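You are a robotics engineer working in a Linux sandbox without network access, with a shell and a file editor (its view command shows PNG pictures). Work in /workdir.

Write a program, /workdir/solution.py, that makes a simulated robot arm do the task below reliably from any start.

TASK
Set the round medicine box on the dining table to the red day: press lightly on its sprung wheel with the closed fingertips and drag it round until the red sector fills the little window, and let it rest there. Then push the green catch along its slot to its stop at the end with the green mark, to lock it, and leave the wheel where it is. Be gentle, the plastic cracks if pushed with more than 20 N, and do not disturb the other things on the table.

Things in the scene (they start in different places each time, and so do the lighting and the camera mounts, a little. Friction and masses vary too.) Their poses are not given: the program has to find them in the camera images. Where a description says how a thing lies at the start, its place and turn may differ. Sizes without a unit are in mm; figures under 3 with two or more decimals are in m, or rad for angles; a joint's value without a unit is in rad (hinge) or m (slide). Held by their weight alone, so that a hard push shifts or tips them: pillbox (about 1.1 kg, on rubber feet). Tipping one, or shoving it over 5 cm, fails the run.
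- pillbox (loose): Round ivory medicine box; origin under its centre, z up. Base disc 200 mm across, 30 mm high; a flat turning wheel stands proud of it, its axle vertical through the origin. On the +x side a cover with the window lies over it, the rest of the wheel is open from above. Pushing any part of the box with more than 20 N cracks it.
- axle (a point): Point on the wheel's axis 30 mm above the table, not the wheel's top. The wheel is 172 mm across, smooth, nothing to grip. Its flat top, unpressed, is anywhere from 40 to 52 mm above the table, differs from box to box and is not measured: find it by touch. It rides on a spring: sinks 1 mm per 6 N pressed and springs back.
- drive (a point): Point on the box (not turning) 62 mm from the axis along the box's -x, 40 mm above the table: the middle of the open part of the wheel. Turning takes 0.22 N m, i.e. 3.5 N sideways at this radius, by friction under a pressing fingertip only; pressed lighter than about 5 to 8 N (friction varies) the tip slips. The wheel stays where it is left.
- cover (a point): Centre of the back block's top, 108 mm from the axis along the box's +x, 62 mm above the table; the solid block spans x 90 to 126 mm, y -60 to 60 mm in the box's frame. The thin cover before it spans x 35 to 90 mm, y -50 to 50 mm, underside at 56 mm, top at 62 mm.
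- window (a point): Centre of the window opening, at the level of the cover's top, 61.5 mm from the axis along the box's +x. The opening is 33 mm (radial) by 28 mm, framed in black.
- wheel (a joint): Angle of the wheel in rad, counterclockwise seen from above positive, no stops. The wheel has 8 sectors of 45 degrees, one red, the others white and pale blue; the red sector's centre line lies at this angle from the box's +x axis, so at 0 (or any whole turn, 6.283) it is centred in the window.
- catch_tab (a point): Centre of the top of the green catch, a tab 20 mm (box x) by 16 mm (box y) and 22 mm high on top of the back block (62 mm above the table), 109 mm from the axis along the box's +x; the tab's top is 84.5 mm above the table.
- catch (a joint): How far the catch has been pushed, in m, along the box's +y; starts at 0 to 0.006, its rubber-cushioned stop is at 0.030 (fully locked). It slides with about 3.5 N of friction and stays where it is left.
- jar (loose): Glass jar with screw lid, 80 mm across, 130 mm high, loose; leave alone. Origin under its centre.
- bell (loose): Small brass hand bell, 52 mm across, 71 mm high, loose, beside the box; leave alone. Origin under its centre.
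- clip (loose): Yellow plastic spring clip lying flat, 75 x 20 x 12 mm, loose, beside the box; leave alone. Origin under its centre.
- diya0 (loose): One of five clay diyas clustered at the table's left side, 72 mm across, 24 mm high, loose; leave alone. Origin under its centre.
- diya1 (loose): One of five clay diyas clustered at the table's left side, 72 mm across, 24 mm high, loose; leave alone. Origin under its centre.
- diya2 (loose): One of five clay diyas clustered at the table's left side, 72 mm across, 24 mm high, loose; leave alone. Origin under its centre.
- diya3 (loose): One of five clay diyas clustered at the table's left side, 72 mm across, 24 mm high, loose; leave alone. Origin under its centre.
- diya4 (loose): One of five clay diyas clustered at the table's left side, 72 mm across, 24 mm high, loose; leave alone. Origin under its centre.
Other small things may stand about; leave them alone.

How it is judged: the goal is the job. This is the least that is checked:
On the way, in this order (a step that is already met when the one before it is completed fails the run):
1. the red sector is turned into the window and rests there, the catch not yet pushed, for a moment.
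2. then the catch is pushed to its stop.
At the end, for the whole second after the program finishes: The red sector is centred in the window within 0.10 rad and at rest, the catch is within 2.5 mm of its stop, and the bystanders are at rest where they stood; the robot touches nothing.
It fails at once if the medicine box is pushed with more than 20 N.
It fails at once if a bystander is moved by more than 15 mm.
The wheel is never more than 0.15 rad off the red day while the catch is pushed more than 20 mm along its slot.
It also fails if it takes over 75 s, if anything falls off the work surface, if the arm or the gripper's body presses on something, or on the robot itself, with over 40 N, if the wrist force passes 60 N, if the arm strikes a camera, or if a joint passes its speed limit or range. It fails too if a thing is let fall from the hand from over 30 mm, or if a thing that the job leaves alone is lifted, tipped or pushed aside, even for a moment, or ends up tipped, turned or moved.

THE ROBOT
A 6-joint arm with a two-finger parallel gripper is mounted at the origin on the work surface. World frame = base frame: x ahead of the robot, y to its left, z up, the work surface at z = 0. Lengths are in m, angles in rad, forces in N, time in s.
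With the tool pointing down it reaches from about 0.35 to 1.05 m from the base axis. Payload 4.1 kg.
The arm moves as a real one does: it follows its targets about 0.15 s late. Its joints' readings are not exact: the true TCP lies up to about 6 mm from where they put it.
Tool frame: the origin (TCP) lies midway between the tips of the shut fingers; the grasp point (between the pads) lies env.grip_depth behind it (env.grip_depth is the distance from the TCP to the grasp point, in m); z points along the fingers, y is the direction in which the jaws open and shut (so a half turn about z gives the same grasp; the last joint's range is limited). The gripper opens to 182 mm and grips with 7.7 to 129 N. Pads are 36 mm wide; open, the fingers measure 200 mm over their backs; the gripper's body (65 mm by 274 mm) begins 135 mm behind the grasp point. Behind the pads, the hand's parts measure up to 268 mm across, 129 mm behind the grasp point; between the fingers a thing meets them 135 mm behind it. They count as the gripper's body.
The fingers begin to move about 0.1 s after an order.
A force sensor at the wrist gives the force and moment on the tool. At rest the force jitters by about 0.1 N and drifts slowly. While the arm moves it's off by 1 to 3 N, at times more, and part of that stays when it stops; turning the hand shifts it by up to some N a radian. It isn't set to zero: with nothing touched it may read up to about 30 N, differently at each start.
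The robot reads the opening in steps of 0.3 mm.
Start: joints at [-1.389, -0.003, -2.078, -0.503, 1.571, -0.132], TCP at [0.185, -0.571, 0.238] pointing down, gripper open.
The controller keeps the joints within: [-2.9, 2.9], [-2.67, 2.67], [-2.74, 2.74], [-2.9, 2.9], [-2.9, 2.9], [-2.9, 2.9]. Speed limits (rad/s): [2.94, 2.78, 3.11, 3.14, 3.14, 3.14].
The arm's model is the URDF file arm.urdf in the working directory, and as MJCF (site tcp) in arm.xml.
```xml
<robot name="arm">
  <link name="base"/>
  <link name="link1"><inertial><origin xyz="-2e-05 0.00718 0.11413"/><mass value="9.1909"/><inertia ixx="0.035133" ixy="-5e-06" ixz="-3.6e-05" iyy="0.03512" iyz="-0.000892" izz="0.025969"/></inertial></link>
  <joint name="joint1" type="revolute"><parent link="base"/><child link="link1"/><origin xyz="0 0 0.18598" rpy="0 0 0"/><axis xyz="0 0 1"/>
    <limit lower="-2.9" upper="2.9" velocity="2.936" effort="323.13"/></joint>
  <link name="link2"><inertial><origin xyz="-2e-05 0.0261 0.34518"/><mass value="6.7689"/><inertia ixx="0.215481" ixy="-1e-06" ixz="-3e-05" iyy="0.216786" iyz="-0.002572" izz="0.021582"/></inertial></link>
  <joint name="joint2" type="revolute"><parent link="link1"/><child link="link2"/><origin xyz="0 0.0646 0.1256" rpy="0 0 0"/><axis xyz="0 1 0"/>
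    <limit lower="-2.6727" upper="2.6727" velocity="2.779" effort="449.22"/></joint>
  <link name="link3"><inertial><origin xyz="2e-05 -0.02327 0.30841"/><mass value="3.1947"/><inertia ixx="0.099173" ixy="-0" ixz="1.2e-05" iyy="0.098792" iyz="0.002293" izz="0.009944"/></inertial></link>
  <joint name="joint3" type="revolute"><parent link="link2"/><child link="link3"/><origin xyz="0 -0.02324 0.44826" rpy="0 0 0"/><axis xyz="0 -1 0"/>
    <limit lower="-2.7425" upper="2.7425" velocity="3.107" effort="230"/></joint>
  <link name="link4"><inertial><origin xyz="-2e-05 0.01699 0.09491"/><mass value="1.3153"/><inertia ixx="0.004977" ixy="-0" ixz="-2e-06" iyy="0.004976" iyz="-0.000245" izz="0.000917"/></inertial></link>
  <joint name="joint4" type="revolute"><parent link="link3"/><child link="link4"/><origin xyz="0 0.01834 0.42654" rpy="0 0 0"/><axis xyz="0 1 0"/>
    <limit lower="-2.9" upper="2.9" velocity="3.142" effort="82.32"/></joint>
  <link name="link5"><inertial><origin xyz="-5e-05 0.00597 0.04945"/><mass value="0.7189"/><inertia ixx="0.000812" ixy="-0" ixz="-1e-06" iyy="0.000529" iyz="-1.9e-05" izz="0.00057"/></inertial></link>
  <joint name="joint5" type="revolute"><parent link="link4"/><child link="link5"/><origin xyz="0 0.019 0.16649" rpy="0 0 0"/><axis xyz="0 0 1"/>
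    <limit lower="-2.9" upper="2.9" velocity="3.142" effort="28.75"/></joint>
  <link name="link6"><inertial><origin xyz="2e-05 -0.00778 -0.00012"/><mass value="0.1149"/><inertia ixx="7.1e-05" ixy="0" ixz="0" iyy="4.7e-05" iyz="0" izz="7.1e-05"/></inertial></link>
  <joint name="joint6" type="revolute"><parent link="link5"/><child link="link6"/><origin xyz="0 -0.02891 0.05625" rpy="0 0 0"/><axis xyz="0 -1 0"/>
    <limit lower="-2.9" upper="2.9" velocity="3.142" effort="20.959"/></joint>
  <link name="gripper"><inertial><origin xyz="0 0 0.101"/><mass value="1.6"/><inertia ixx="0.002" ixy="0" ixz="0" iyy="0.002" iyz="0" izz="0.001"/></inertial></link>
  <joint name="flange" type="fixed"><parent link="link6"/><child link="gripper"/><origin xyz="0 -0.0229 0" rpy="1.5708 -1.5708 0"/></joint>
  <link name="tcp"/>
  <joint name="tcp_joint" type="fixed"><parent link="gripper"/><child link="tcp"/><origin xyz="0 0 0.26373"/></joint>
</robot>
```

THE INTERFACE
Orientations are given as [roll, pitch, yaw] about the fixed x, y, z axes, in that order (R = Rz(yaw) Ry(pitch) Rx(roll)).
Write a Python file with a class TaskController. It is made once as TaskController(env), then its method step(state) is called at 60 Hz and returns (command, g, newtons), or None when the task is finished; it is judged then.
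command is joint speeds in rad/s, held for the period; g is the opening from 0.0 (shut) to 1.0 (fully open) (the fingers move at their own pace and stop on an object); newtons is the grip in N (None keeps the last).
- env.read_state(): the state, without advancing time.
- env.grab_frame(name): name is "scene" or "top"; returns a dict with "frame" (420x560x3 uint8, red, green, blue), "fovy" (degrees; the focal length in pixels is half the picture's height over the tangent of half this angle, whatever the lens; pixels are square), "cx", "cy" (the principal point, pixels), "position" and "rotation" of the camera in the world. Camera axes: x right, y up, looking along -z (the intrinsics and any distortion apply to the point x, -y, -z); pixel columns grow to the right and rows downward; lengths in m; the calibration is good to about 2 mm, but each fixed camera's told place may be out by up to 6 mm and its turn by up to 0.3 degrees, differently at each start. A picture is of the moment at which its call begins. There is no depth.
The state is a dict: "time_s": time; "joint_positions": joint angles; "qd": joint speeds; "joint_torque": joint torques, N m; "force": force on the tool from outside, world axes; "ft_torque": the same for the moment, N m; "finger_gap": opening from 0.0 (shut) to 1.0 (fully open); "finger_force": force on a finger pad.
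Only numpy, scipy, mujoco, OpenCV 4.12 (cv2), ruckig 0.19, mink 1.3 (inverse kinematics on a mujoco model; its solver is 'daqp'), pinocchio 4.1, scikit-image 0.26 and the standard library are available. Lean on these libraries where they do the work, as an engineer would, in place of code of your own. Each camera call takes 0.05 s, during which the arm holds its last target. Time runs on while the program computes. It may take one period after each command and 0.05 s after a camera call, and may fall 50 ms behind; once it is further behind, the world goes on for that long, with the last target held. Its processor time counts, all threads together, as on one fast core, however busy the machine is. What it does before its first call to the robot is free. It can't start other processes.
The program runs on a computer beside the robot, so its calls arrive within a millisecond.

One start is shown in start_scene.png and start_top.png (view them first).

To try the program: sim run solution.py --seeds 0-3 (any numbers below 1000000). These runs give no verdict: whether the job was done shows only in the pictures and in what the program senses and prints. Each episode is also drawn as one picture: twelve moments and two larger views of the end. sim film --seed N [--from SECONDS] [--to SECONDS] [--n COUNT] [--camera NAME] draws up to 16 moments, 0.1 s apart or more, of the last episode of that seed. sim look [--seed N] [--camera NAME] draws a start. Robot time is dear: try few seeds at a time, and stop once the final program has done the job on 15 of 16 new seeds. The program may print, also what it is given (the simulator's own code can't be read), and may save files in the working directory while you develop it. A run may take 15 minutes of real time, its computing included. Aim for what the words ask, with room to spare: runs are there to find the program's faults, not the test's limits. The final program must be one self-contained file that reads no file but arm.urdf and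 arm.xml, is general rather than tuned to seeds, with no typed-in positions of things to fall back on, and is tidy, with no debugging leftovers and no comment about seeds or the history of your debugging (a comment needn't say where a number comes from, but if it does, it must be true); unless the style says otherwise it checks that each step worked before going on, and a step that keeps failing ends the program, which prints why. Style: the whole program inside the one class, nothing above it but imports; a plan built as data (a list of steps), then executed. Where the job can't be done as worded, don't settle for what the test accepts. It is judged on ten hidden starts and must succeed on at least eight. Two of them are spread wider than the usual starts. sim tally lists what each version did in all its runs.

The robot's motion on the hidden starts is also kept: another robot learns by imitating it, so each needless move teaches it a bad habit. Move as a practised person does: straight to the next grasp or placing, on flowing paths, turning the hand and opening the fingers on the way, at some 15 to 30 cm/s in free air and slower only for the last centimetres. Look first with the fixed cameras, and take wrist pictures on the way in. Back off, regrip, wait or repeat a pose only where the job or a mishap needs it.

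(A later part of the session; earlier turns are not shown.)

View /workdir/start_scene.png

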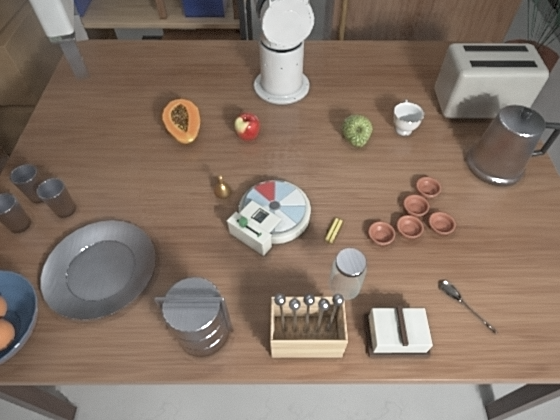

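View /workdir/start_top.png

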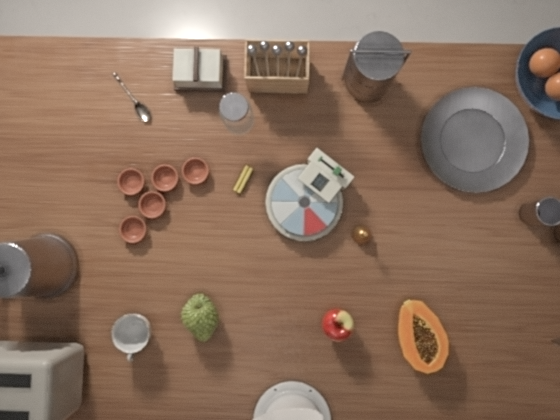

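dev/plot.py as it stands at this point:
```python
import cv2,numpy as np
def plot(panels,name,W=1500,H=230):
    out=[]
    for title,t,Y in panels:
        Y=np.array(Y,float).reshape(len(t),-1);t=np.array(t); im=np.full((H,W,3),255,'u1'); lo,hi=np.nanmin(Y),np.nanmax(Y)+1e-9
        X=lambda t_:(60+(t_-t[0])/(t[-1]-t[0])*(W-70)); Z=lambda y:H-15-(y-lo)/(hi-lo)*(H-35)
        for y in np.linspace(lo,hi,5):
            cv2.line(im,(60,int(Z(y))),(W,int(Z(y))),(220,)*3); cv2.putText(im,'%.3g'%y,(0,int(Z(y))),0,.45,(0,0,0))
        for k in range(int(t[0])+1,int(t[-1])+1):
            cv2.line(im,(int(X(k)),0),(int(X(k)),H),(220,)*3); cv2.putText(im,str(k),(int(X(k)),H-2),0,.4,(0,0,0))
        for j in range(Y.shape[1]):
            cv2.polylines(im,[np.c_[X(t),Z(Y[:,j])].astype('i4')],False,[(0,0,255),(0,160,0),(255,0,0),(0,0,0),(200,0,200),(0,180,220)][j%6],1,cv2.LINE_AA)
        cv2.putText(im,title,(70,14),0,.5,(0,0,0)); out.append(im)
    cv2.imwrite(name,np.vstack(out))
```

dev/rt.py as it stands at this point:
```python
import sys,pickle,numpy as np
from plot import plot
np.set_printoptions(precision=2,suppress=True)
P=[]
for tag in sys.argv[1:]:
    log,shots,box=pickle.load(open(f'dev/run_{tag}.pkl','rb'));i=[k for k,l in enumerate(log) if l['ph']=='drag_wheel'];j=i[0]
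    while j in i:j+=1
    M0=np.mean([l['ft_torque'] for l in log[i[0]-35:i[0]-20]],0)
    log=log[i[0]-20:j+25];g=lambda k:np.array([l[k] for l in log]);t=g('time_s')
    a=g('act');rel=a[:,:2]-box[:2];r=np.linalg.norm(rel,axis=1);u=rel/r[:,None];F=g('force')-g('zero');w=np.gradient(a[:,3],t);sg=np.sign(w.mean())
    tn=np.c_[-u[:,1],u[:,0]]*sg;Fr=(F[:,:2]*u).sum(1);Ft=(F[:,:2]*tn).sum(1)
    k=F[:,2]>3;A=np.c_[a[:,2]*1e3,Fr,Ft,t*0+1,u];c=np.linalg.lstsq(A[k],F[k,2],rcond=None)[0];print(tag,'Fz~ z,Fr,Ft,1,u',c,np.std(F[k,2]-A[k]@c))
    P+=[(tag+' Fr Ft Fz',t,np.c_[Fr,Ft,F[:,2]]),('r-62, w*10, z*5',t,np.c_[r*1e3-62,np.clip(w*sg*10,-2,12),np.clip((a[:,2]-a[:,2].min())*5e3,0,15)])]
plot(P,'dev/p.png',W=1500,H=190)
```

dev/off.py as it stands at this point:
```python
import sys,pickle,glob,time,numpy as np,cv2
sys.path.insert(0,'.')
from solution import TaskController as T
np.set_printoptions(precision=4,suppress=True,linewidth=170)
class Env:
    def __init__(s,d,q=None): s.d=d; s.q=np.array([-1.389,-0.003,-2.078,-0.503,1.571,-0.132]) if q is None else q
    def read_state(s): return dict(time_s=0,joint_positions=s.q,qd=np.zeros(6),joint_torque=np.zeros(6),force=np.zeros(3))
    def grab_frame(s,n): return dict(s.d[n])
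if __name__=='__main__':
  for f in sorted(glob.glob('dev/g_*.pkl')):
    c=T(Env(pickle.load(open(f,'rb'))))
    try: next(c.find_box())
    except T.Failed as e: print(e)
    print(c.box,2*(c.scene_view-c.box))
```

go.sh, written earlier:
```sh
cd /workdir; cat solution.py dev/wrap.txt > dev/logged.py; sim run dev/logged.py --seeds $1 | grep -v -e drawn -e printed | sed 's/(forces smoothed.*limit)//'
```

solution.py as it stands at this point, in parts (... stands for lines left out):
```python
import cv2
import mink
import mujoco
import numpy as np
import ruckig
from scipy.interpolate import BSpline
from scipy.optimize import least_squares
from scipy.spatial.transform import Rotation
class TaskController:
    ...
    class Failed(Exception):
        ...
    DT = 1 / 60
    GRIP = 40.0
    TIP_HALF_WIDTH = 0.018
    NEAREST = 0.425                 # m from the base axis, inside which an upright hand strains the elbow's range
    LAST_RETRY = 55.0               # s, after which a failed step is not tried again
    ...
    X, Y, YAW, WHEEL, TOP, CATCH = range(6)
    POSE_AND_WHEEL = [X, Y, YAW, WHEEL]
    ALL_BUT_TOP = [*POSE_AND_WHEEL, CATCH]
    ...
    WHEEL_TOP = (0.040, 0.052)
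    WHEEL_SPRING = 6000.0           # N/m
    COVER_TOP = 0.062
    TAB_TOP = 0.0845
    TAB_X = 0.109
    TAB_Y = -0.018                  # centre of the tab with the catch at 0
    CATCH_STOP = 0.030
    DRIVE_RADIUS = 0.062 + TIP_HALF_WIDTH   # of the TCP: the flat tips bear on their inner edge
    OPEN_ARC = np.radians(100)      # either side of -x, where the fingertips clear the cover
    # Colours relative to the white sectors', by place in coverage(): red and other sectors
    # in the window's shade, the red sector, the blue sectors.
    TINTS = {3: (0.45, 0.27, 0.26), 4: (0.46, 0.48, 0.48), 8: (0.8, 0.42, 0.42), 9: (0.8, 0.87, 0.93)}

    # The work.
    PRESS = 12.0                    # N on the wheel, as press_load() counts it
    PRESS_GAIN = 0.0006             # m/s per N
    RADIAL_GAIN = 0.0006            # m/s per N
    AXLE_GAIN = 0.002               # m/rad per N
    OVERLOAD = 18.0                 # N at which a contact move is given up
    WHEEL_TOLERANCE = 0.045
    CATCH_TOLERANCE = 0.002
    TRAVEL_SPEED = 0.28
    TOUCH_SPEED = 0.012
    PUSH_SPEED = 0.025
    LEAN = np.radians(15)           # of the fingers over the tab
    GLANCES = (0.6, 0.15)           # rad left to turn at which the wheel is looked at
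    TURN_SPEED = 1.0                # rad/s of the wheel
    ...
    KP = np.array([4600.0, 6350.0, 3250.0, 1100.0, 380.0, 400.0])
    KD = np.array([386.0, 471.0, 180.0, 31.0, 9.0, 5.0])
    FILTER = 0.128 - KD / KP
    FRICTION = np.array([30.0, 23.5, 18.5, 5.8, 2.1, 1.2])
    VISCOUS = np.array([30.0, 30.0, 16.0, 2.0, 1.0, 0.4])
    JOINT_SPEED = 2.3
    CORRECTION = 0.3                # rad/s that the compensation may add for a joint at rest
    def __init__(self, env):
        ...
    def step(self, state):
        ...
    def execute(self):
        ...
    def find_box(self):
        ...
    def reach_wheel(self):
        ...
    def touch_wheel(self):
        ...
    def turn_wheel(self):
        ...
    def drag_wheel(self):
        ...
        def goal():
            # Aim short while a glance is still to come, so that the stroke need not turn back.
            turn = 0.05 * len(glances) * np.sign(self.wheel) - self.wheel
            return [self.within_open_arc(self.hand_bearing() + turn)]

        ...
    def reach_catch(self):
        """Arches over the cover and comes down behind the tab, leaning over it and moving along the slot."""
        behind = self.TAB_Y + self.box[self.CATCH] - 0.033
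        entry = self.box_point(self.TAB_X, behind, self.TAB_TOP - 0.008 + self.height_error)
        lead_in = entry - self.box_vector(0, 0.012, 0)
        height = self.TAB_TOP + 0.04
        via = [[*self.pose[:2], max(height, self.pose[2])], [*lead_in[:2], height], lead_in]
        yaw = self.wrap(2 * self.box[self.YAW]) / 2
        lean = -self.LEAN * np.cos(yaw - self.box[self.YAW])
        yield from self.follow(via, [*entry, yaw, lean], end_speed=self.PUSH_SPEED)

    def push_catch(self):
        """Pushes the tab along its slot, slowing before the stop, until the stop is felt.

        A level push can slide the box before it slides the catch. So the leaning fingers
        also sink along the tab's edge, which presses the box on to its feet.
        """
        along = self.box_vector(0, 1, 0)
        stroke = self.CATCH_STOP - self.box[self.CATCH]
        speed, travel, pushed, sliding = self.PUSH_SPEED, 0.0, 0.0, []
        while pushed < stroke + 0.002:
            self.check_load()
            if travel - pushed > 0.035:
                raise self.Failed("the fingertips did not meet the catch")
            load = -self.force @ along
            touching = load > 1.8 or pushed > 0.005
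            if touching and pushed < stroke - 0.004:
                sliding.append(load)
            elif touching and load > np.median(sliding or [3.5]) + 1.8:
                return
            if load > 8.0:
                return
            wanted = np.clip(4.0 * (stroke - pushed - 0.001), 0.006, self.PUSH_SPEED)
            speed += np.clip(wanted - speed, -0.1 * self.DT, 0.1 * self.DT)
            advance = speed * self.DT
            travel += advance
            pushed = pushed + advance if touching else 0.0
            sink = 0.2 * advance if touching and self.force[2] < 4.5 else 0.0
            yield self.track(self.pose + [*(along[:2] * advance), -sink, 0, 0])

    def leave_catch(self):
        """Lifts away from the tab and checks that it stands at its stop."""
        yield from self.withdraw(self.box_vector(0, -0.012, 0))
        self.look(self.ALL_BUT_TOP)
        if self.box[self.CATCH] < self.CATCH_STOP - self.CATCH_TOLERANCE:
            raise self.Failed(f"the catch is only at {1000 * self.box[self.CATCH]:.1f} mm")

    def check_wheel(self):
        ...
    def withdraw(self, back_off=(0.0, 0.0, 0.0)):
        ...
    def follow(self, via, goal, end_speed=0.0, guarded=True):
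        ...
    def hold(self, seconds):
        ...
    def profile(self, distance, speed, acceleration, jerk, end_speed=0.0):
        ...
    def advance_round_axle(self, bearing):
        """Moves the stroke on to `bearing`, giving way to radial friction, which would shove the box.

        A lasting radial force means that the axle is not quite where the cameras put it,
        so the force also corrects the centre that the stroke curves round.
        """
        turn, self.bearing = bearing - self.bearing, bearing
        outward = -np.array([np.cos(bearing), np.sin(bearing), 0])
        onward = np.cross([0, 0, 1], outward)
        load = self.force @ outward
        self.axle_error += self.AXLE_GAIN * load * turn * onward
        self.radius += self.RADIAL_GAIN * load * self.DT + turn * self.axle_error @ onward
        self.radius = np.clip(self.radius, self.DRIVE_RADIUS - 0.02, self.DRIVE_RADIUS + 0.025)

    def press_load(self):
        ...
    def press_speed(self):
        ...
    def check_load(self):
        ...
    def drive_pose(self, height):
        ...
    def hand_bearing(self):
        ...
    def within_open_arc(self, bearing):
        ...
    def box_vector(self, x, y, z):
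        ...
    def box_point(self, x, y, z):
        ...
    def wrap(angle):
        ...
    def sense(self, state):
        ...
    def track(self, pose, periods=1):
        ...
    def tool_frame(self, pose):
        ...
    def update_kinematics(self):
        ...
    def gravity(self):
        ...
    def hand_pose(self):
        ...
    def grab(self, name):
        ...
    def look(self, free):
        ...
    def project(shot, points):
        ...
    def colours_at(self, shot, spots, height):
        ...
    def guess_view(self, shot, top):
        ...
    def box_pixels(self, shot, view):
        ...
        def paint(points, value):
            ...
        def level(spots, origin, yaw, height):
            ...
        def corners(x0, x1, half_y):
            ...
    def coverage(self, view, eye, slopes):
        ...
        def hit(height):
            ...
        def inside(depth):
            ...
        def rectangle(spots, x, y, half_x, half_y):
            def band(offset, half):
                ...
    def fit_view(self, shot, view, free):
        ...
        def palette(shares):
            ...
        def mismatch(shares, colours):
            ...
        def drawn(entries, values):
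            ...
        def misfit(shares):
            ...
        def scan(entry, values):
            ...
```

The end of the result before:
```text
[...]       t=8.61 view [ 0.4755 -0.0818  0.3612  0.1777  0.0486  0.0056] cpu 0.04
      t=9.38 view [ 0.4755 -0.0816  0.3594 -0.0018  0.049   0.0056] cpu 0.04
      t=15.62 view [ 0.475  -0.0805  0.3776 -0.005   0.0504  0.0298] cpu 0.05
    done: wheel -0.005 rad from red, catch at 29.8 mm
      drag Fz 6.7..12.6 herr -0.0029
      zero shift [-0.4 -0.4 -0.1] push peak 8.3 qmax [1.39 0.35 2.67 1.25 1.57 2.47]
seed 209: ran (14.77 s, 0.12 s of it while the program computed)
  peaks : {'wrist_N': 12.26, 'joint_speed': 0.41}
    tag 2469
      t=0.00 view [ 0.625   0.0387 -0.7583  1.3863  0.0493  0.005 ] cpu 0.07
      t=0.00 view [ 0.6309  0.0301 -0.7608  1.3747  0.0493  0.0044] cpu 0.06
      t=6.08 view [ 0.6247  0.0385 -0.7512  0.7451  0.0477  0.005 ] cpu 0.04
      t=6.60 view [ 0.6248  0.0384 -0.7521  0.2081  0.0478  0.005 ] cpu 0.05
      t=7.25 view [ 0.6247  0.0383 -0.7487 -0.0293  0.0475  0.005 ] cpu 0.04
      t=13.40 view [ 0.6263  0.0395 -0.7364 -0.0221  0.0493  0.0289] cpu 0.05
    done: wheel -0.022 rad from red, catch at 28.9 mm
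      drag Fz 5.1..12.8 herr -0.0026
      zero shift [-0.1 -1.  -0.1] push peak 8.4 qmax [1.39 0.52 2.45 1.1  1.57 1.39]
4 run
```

```bash
cd /workdir; cat > dev/pu.py <<'E'
import sys,pickle,numpy as np
from plot import plot
P=[]
for tag in sys.argv[1:]:
    log,shots,box=pickle.load(open(f'dev/run_{tag}.pkl','rb'));i=[k for k,l in enumerate(log) if l['ph']=='push_catch'];j=i[0]
    while j in i:j+=1
    log=log[i[0]:j+20];g=lambda k:np.array([l[k] for l in log]);t=g('time_s')
    c,s=np.cos(box[2]),np.sin(box[2]);R=np.array([[c,-s,0],[s,c,0],[0,0,1]]);a=(g('act')[:,:3]-g('act')[0,:3])@R*1e3
    P+=[(tag+' F box; black z mm, magenta x mm, travel %.1f'%a[:,1].max(),t,np.c_[(g('force')-g('zero'))@R,np.clip(a[:,2],-8,3),a[:,0]])]
plot(P,'dev/p.png',W=1400,H=240)
E
python3 dev/pu.py 649 259 4747 2469 832 430; cp dev/p.png dev/s.png; python3 dev/rt.py 649 259 4747
```

View /workdir/dev/s.png

View /workdir/dev/p.png

```text
649 Fz~ z,Fr,Ft,1,u [ -3.38   0.28   0.14 131.4   -1.    -0.16] 0.7458492740179059
259 Fz~ z,Fr,Ft,1,u [ -2.24   0.41  -0.14 100.41  -2.61  -0.33] 0.7885681993668591
4747 Fz~ z,Fr,Ft,1,u [-1.41  0.43 -0.3  71.74 -1.04  0.06] 0.8510890396951625
```

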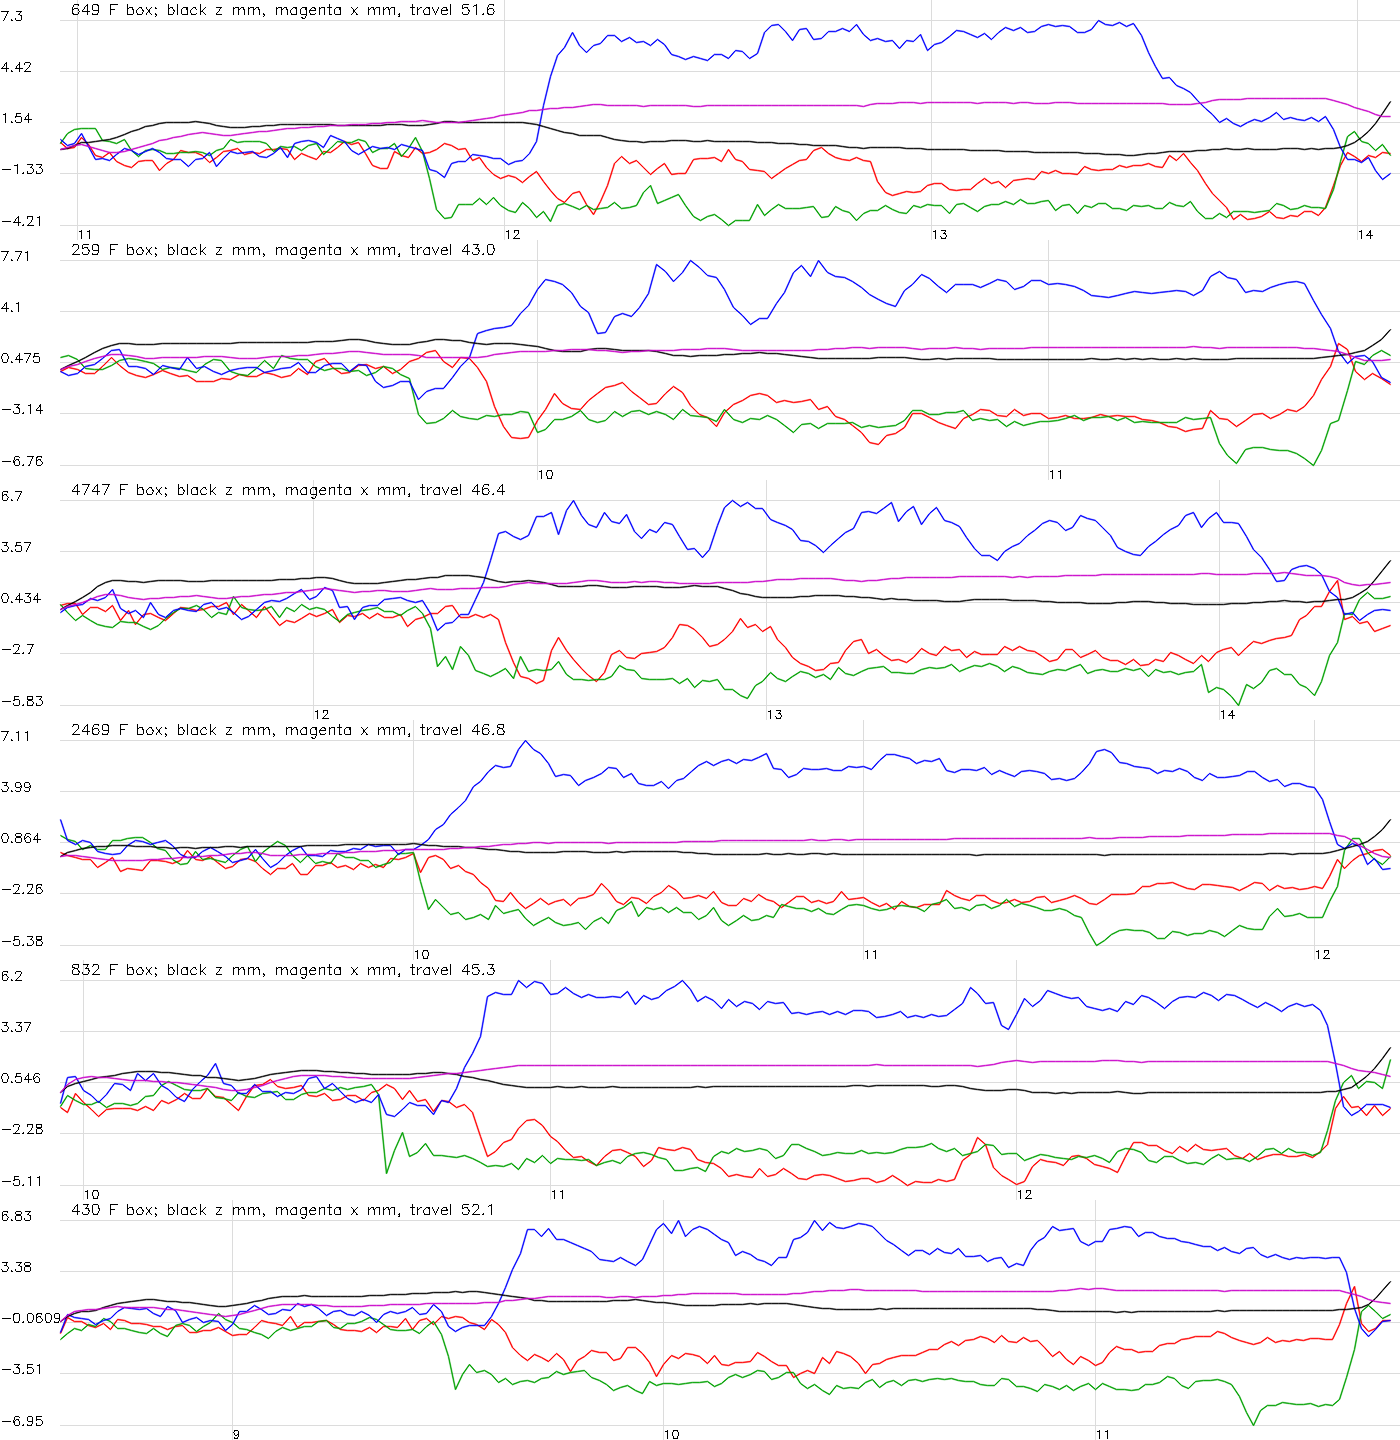

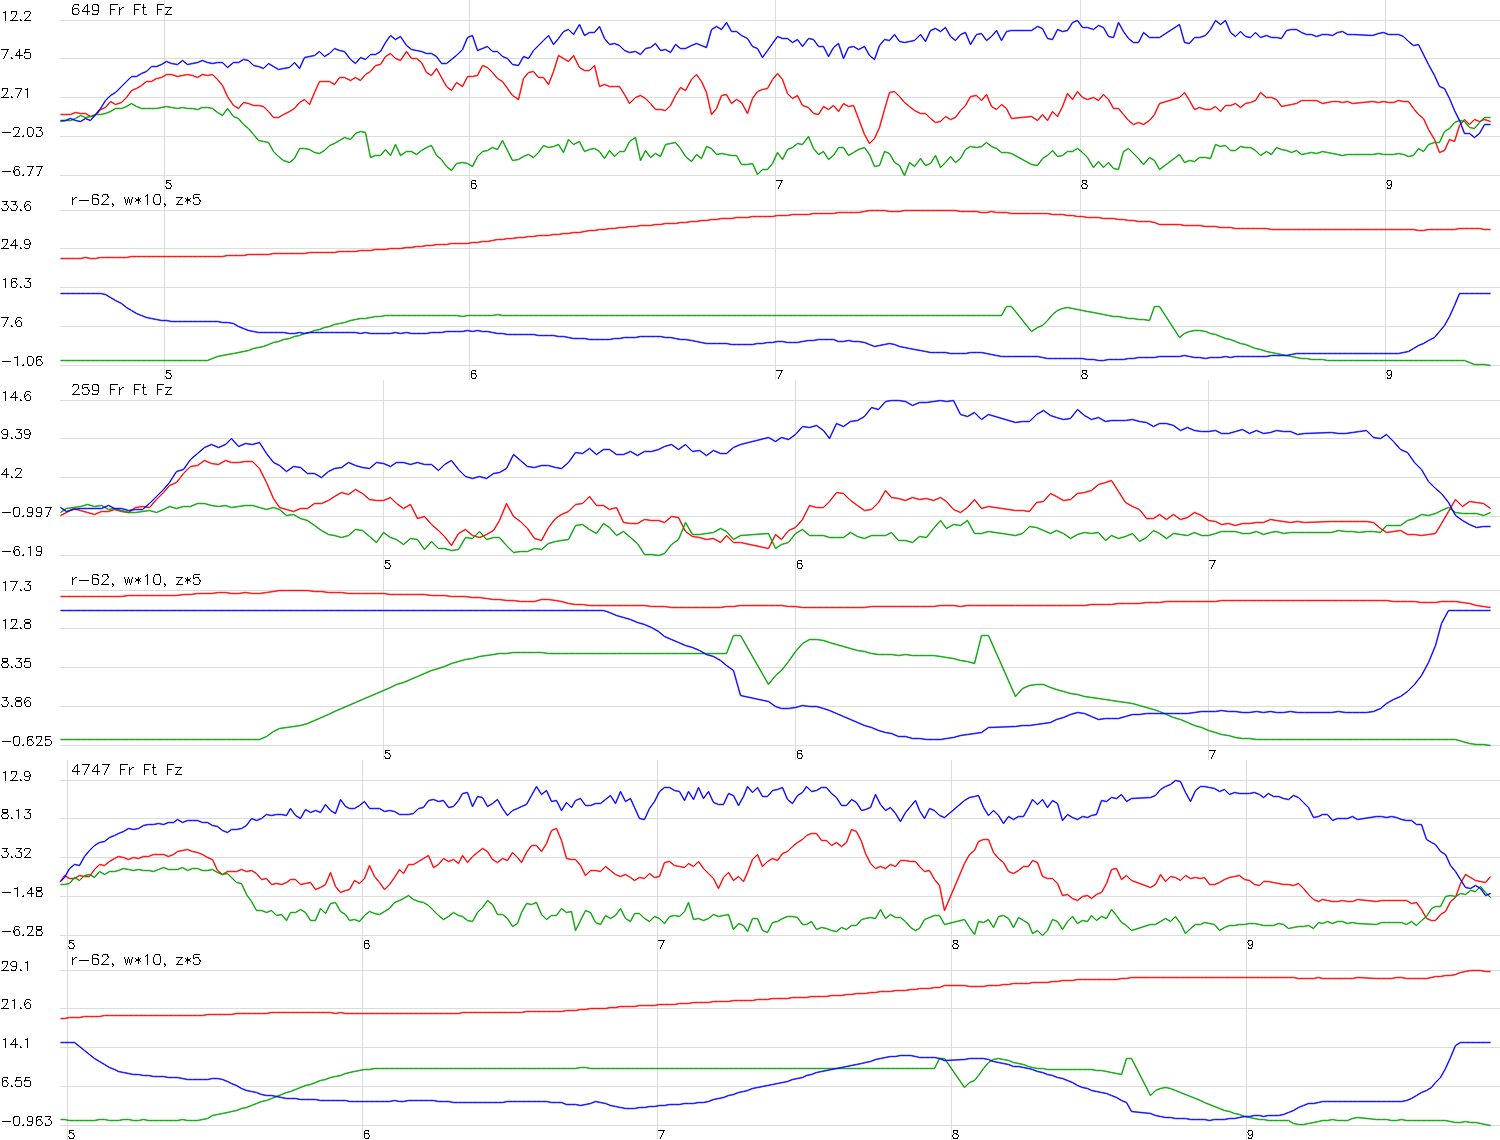

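```bash
cd /workdir; cat > dev/ratio.py <<'E'
from off import *
for f in sorted(glob.glob('dev/run_*.pkl')):
    log,shots,box=pickle.load(open(f,'rb'))
    n,q,sh=shots[0];c=T(Env({},q));v=c.fit_view(sh,c.guess_view(sh,.046),list(range(6)));W=[];B=[]
    for n,q,sh in shots[2:5]:
        c=T(Env({},q));p=c.hand_pose()
        if p[2]>.1:break
        x=v.copy();x[4]-=.0016;w=c.fit_view(sh,x,c.POSE_AND_WHEEL);x=v.copy();x[4]-=.0016;W.append(w[3]);B.append(p[3]);w2=c.fit_view(sh,x,[3])[3];w3=c.fit_view(sh,v,c.POSE_AND_WHEEL)[3]
    n,q,sh=shots[-1];fin=T(Env({},q)).fit_view(sh,v,c.ALL_BUT_TOP)[3]
    print(f[8:],np.diff(W)/np.diff(B),np.array(W),'wheelonly %.3f nosink %.3f final %.3f'%(w2,w3,fin))
E
python3 dev/ratio.py
```

```text
1053.pkl [1.085  1.0377] [-0.7525 -0.1868  0.0077] wheelonly 0.008 nosink -0.003 final 0.009
1781.pkl [1.0678 1.2118] [ 0.7048  0.2005 -0.0446] wheelonly -0.040 nosink -0.050 final -0.011
2469.pkl [1.0714 1.1352] [ 0.7454  0.2042 -0.0288] wheelonly -0.017 nosink -0.026 final -0.021
259.pkl [0.9464 0.9012] [-0.8172 -0.2621 -0.033 ] wheelonly -0.031 nosink -0.039 final -0.018
430.pkl [1.0762 0.9555] [-0.7749 -0.2022 -0.0045] wheelonly 0.006 nosink -0.005 final -0.013
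4313.pkl [1.0459 1.0838] [-0.6788 -0.202   0.023 ] wheelonly 0.021 nosink 0.016 final 0.032
4603.pkl [1.0557 1.2053] [ 0.7054  0.1895 -0.0465] wheelonly -0.026 nosink -0.043 final -0.029
4747.pkl [1.0834 1.1105] [ 0.8545  0.1819 -0.0032] wheelonly -0.011 nosink -0.005 final -0.004
5087.pkl [1.0672] [-0.2539  0.0179] wheelonly 0.032 nosink 0.010 final 0.014
649.pkl [1.1    1.1563] [ 0.7112  0.1918 -0.0401] wheelonly -0.043 nosink -0.034 final -0.046
832.pkl [1.0109 1.17  ] [ 0.7432  0.2157 -0.0533] wheelonly -0.034 nosink -0.051 final -0.031
```

```bash
cd /workdir; python3 - <<'E'
s=open('solution.py').read()
def rep(a,b):
    global s
    assert a in s,a
    s=s.replace(a,b)
def cut(a,b,new):
    global s
    i=s.index(a);j=s.index(b,i);s=s[:i]+new+s[j:]
rep('''            # Aim short while a glance is still to come, so that the stroke need not turn back.
            turn = 0.05 * len(glances) * np.sign(self.wheel) - self.wheel''','''            # The wheel tends to run a little ahead; aim short, so that the stroke need not turn back.
            turn = (0.015 + 0.04 * len(glances)) * np.sign(self.wheel) - self.wheel''')
cut("        along = self.box_vector(0, 1, 0)","    def leave_catch",'''        across, along = self.box_vector(1, 0, 0), self.box_vector(0, 1, 0)
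        stroke = self.CATCH_STOP - self.box[self.CATCH]
        speed, travel, pushed, sliding = self.PUSH_SPEED, 0.0, 0.0, []
        while pushed < stroke + 0.004:
            self.check_load()
            if travel - pushed > 0.035:
                raise self.Failed("the fingertips did not meet the catch")
            load = -self.force @ along
            touching = load > 1.8 or pushed > 0.005
            near_stop = pushed > stroke - 0.003
            if load > 8.0 or (near_stop and load > np.median(sliding or [3.5]) + 1.5):
                return
            if touching and not near_stop:
                sliding.append(load)
            wanted = np.clip(4.0 * (stroke - pushed), 0.007, self.PUSH_SPEED)
            speed += np.clip(wanted - speed, -0.1 * self.DT, 0.1 * self.DT)
            travel += speed * self.DT
            pushed = pushed + speed * self.DT if touching else 0.0
            sink = np.clip(0.002 * (self.BEAR_DOWN - self.force[2]), 0.0, 0.16 * speed)
            give = self.GIVE_GAIN * self.force @ across if touching else 0.0
            velocity = speed * along + give * across - [0, 0, sink]
            yield self.track(self.pose + [*(velocity * self.DT), 0, 0])

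''')
s=s.replace("RADIAL_GAIN","GIVE_GAIN")
rep("GIVE_GAIN = 0.0006            # m/s per N","GIVE_GAIN = 0.0006              # m/s per N of unwanted sideways force")
rep("    LEAN =","    BEAR_DOWN = 6.5                 # N on the tab while pushing it\n    LEAN =")
rep("self.TAB_TOP - 0.008 + self.height_error","self.TAB_TOP - 0.006 + self.height_error")
open('solution.py','w').write(s)
E
bash dev/go.sh 107,104,10,222; python3 dev/pu.py 649 832 1511
```

View /workdir/dev/p.png

```text
seed 107: ran (16.76 s, 0.11 s of it while the program computed)
  peaks : {'wrist_N': 12.32, 'joint_speed': 0.59}
    tag 649
      t=0.00 view [ 0.533  -0.0807 -0.039   3.0998  0.042   0.002 ] cpu 0.06
      t=0.00 view [ 0.5275 -0.0851 -0.0465  3.1092  0.042   0.0027] cpu 0.06
      t=7.78 view [ 0.5329 -0.081  -0.0354  0.7126  0.0402  0.002 ] cpu 0.04
      t=8.26 view [ 0.5329 -0.0805 -0.049   0.2073  0.0403  0.002 ] cpu 0.04
      t=8.88 view [ 0.5329 -0.0807 -0.0425 -0.0271  0.0402  0.002 ] cpu 0.04
      t=15.39 view [ 0.5342 -0.0773 -0.015  -0.0321  0.042   0.0294] cpu 0.05
    done: wheel -0.032 rad from red, catch at 29.4 mm
      drag Fz 6.3..11.8 herr -0.0035
      zero shift [ 0.4 -0.8 -0. ] push peak 8.1 qmax [1.39 0.41 2.64 1.22 1.57 2.11]
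seed 104: ran (14.77 s, 0.11 s of it while the program computed)
  peaks : {'wrist_N': 12.54, 'joint_speed': 0.6}
    tag 832
      t=0.00 view [ 0.5265 -0.0499 -0.1607  2.5389  0.0493  0.0049] cpu 0.06
      t=0.00 view [ 0.5194 -0.0484 -0.1627  2.5483  0.0493  0.004 ] cpu 0.06
      t=6.76 view [ 0.5262 -0.0506 -0.1505  0.7539  0.0476  0.0049] cpu 0.04
      t=7.28 view [ 0.5262 -0.0504 -0.1573  0.266   0.0477  0.0049] cpu 0.04
      t=7.99 view [ 0.5264 -0.0509 -0.1489 -0.0286  0.0475  0.0049] cpu 0.04
      t=13.41 view [ 0.5265 -0.0498 -0.1546 -0.0161  0.0493  0.0295] cpu 0.04
    done: wheel -0.016 rad from red, catch at 29.5 mm
      drag Fz 5.1..12.6 herr -0.0023
      zero shift [ 0.7 -0.2  0.3] push peak 9.1 qmax [1.39 0.38 2.64 1.18 1.57 1.69]
seed 10: ran (15.57 s, 0.12 s of it while the program computed)
  peaks : {'wrist_N': 13.05, 'joint_speed': 0.68}
    tag 1511
      t=0.00 view [ 0.5488 -0.1082 -0.327  -3.0727  0.0417  0.0049] cpu 0.07
      t=0.00 view [ 0.5457 -0.1133 -0.3273 -3.0808  0.0417  0.0033] cpu 0.06
      t=7.68 view [ 0.5484 -0.1089 -0.3204 -0.6986  0.0398  0.0049] cpu 0.04
      t=8.15 view [ 0.5486 -0.1086 -0.3219 -0.2181  0.0398  0.0049] cpu 0.04
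      t=8.78 view [ 0.5486 -0.1085 -0.3249  0.0005  0.0399  0.0049] cpu 0.04
      t=14.20 view [ 0.5491 -0.108  -0.3278 -0.0001  0.0417  0.0307] cpu 0.06
    done: wheel -0.000 rad from red, catch at 30.7 mm
      drag Fz 6.2..13.3 herr -0.0023
      zero shift [-0.3 -1.3  0.2] push peak 13.2 qmax [1.39 0.43 2.57 1.21 1.57 1.76]
seed 222: ran (14.29 s, 0.11 s of it while the program computed)
  peaks : {'wrist_N': 12.02, 'joint_speed': 0.43}
    tag 570
      t=0.00 view [ 0.6062  0.0325  0.7448 -1.1945  0.0406  0.0026] cpu 0.07
      t=0.00 view [ 0.6023  0.0287  0.7495 -1.1878  0.0406  0.0036] cpu 0.05
      t=5.78 view [ 0.6061  0.0325  0.7396 -0.7553  0.0394  0.0026] cpu 0.04
      t=6.31 view [ 0.606   0.0325  0.7417 -0.249   0.039   0.0026] cpu 0.05
      t=7.03 view [ 0.6058  0.0328  0.7395 -0.0009  0.0388  0.0026] cpu 0.05
      t=12.93 view [ 0.6048  0.0337  0.7627 -0.0105  0.0406  0.0287] cpu 0.06
    done: wheel -0.010 rad from red, catch at 28.7 mm
      drag Fz 5.7..12.4 herr -0.0018
      zero shift [ 0.2 -0.3  0.1] push peak 9.4 qmax [1.39 0.51 2.49 1.19 1.57 1.48]
4 run
```

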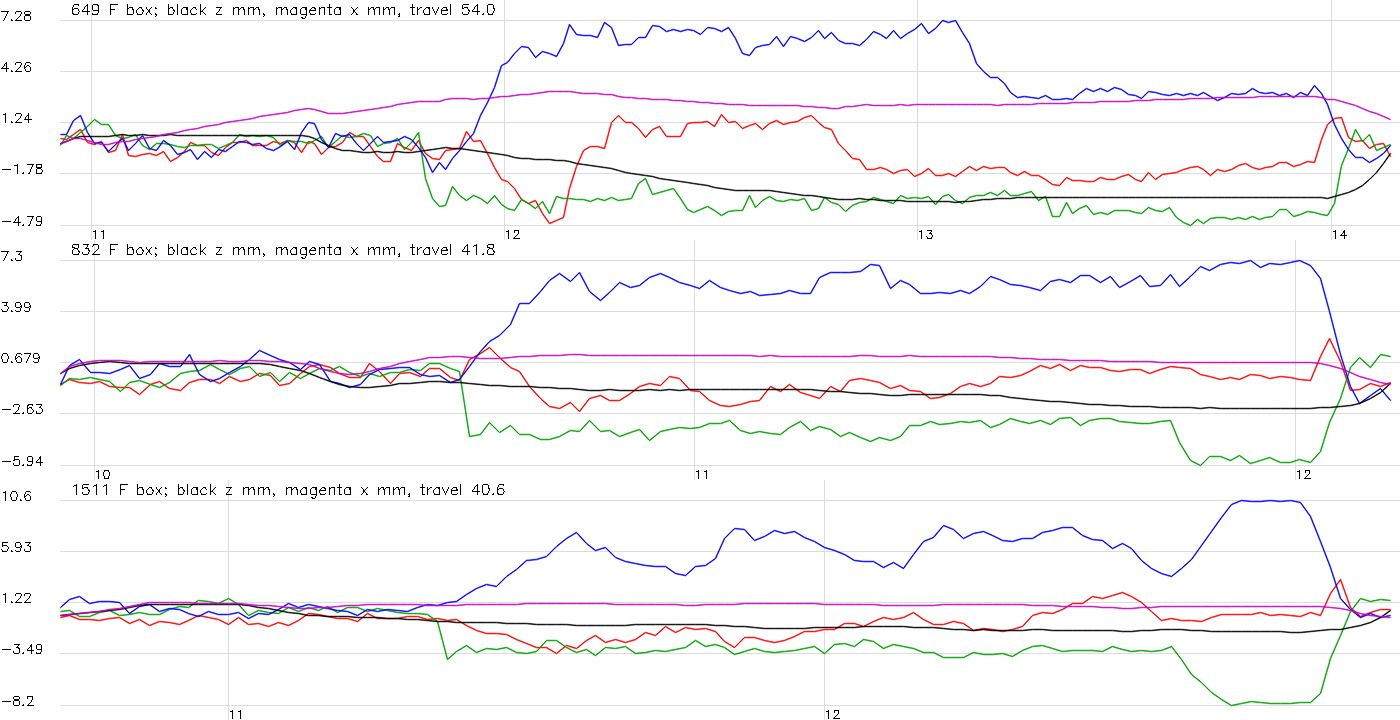

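```bash
cd /workdir; python3 dev/pu.py 570; cp dev/p.png dev/s.png
cat solution.py dev/wrap.txt > dev/l2.py; echo "TaskController.NEAREST=0.475" >> dev/l2.py; sim run dev/l2.py --seeds 220 | grep -v printed
cat solution.py dev/wrap.txt > dev/l3.py; cat >> dev/l3.py <<'E'
def fb(s):
    yield from Base.find_box(s); s.box[:2]+=[0.008,-0.008]
TaskController.find_box=fb
E
sim run dev/l3.py --seeds 215,226| grep -v printed
```

View /workdir/dev/s.png

```text
seed 220: ran (14.65 s, 0.1 s of it while the program computed)
  peaks (forces smoothed over 0.04 s; joint_speed as a share of its limit): {'wrist_N': 11.8, 'joint_speed': 0.5}
    tag 2428
      t=0.00 view [ 0.4819 -0.0051  0.2359  2.323   0.0497  0.0028] cpu 0.05
      t=0.00 view [ 0.4815 -0.0054  0.229   2.3394  0.0497  0.004 ] cpu 0.06
      t=6.82 view [ 0.4817 -0.0053  0.2387  0.6753  0.0484  0.0028] cpu 0.05
      t=7.27 view [ 0.4819 -0.0052  0.2379  0.2513  0.0482  0.0028] cpu 0.04
      t=7.95 view [ 0.482  -0.0057  0.2434 -0.0359  0.0478  0.0028] cpu 0.04
      t=13.28 view [ 0.482  -0.0053  0.241  -0.0213  0.0497  0.03  ] cpu 0.04
    done: wheel -0.021 rad from red, catch at 30.0 mm
      drag Fz 6.5..11.6 herr -0.0025
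      zero shift [ 0.4 -0.1  0.1] push peak 9.0 qmax [1.39 0.33 2.56 1.13 1.57 1.92]
seed 220 drawn, picture: /workdir/pics/film_71_220.png
1 run
seed 215: ran (15.78 s, 0.12 s of it while the program computed)
  peaks (forces smoothed over 0.04 s; joint_speed as a share of its limit): {'wrist_N': 16.12, 'joint_speed': 0.71}
    tag 974
      t=0.00 view [ 0.5334 -0.0701  0.5464 -3.0313  0.041   0.0011] cpu 0.06
      t=0.00 view [ 0.5283 -0.0771  0.5412 -3.021   0.041   0.0025] cpu 0.06
      t=7.48 view [ 0.5332 -0.0702  0.5438 -0.5959  0.0398  0.0011] cpu 0.05
      t=7.85 view [ 0.533  -0.0699  0.5418 -0.2406  0.0394  0.0011] cpu 0.03
      t=8.53 view [ 0.5331 -0.07    0.5419 -0.0302  0.0393  0.0011] cpu 0.04
      t=14.42 view [ 0.5331 -0.0696  0.5496 -0.0388  0.041   0.0287] cpu 0.04
    done: wheel -0.039 rad from red, catch at 28.7 mm
      drag Fz 4.6..12.2 herr -0.0019
      zero shift [-0.2 -0.6 -0. ] push peak 11.0 qmax [1.39 0.43 2.6  1.26 1.59 2.2 ]
seed 226: ran (16.77 s, 0.12 s of it while the program computed)
  peaks (forces smoothed over 0.04 s; joint_speed as a share of its limit): {'wrist_N': 14.89, 'joint_speed': 0.71}
    tag 260
      t=0.00 view [ 0.5184  0.0394  0.5092 -2.6088  0.0415  0.0012] cpu 0.06
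      t=0.00 view [ 0.5248  0.0333  0.5127 -2.608   0.0415  0.0024] cpu 0.06
      t=7.37 view [ 0.518   0.0397  0.5001 -0.6925  0.04    0.0012] cpu 0.04
      t=7.83 view [ 0.5179  0.0399  0.501  -0.293   0.0398  0.0012] cpu 0.03
      t=8.63 view [ 0.518   0.04    0.5017 -0.0566  0.0399  0.0012] cpu 0.04
      t=9.33 view [ 0.518   0.04    0.5018 -0.0374  0.0398  0.0012] cpu 0.03
      t=15.40 view [ 0.5177  0.0402  0.5112 -0.0388  0.0415  0.0287] cpu 0.04
    done: wheel -0.039 rad from red, catch at 28.7 mm
      drag Fz 4.1..12.0 herr -0.0019
      zero shift [ 0.6 -0.8 -0.4] push peak 8.2 qmax [1.39 0.43 2.62 1.22 1.58 1.96]
seed 215 drawn, picture: /workdir/pics/film_73_215.png
seed 226 drawn, picture: /workdir/pics/film_73_226.png
2 run
```

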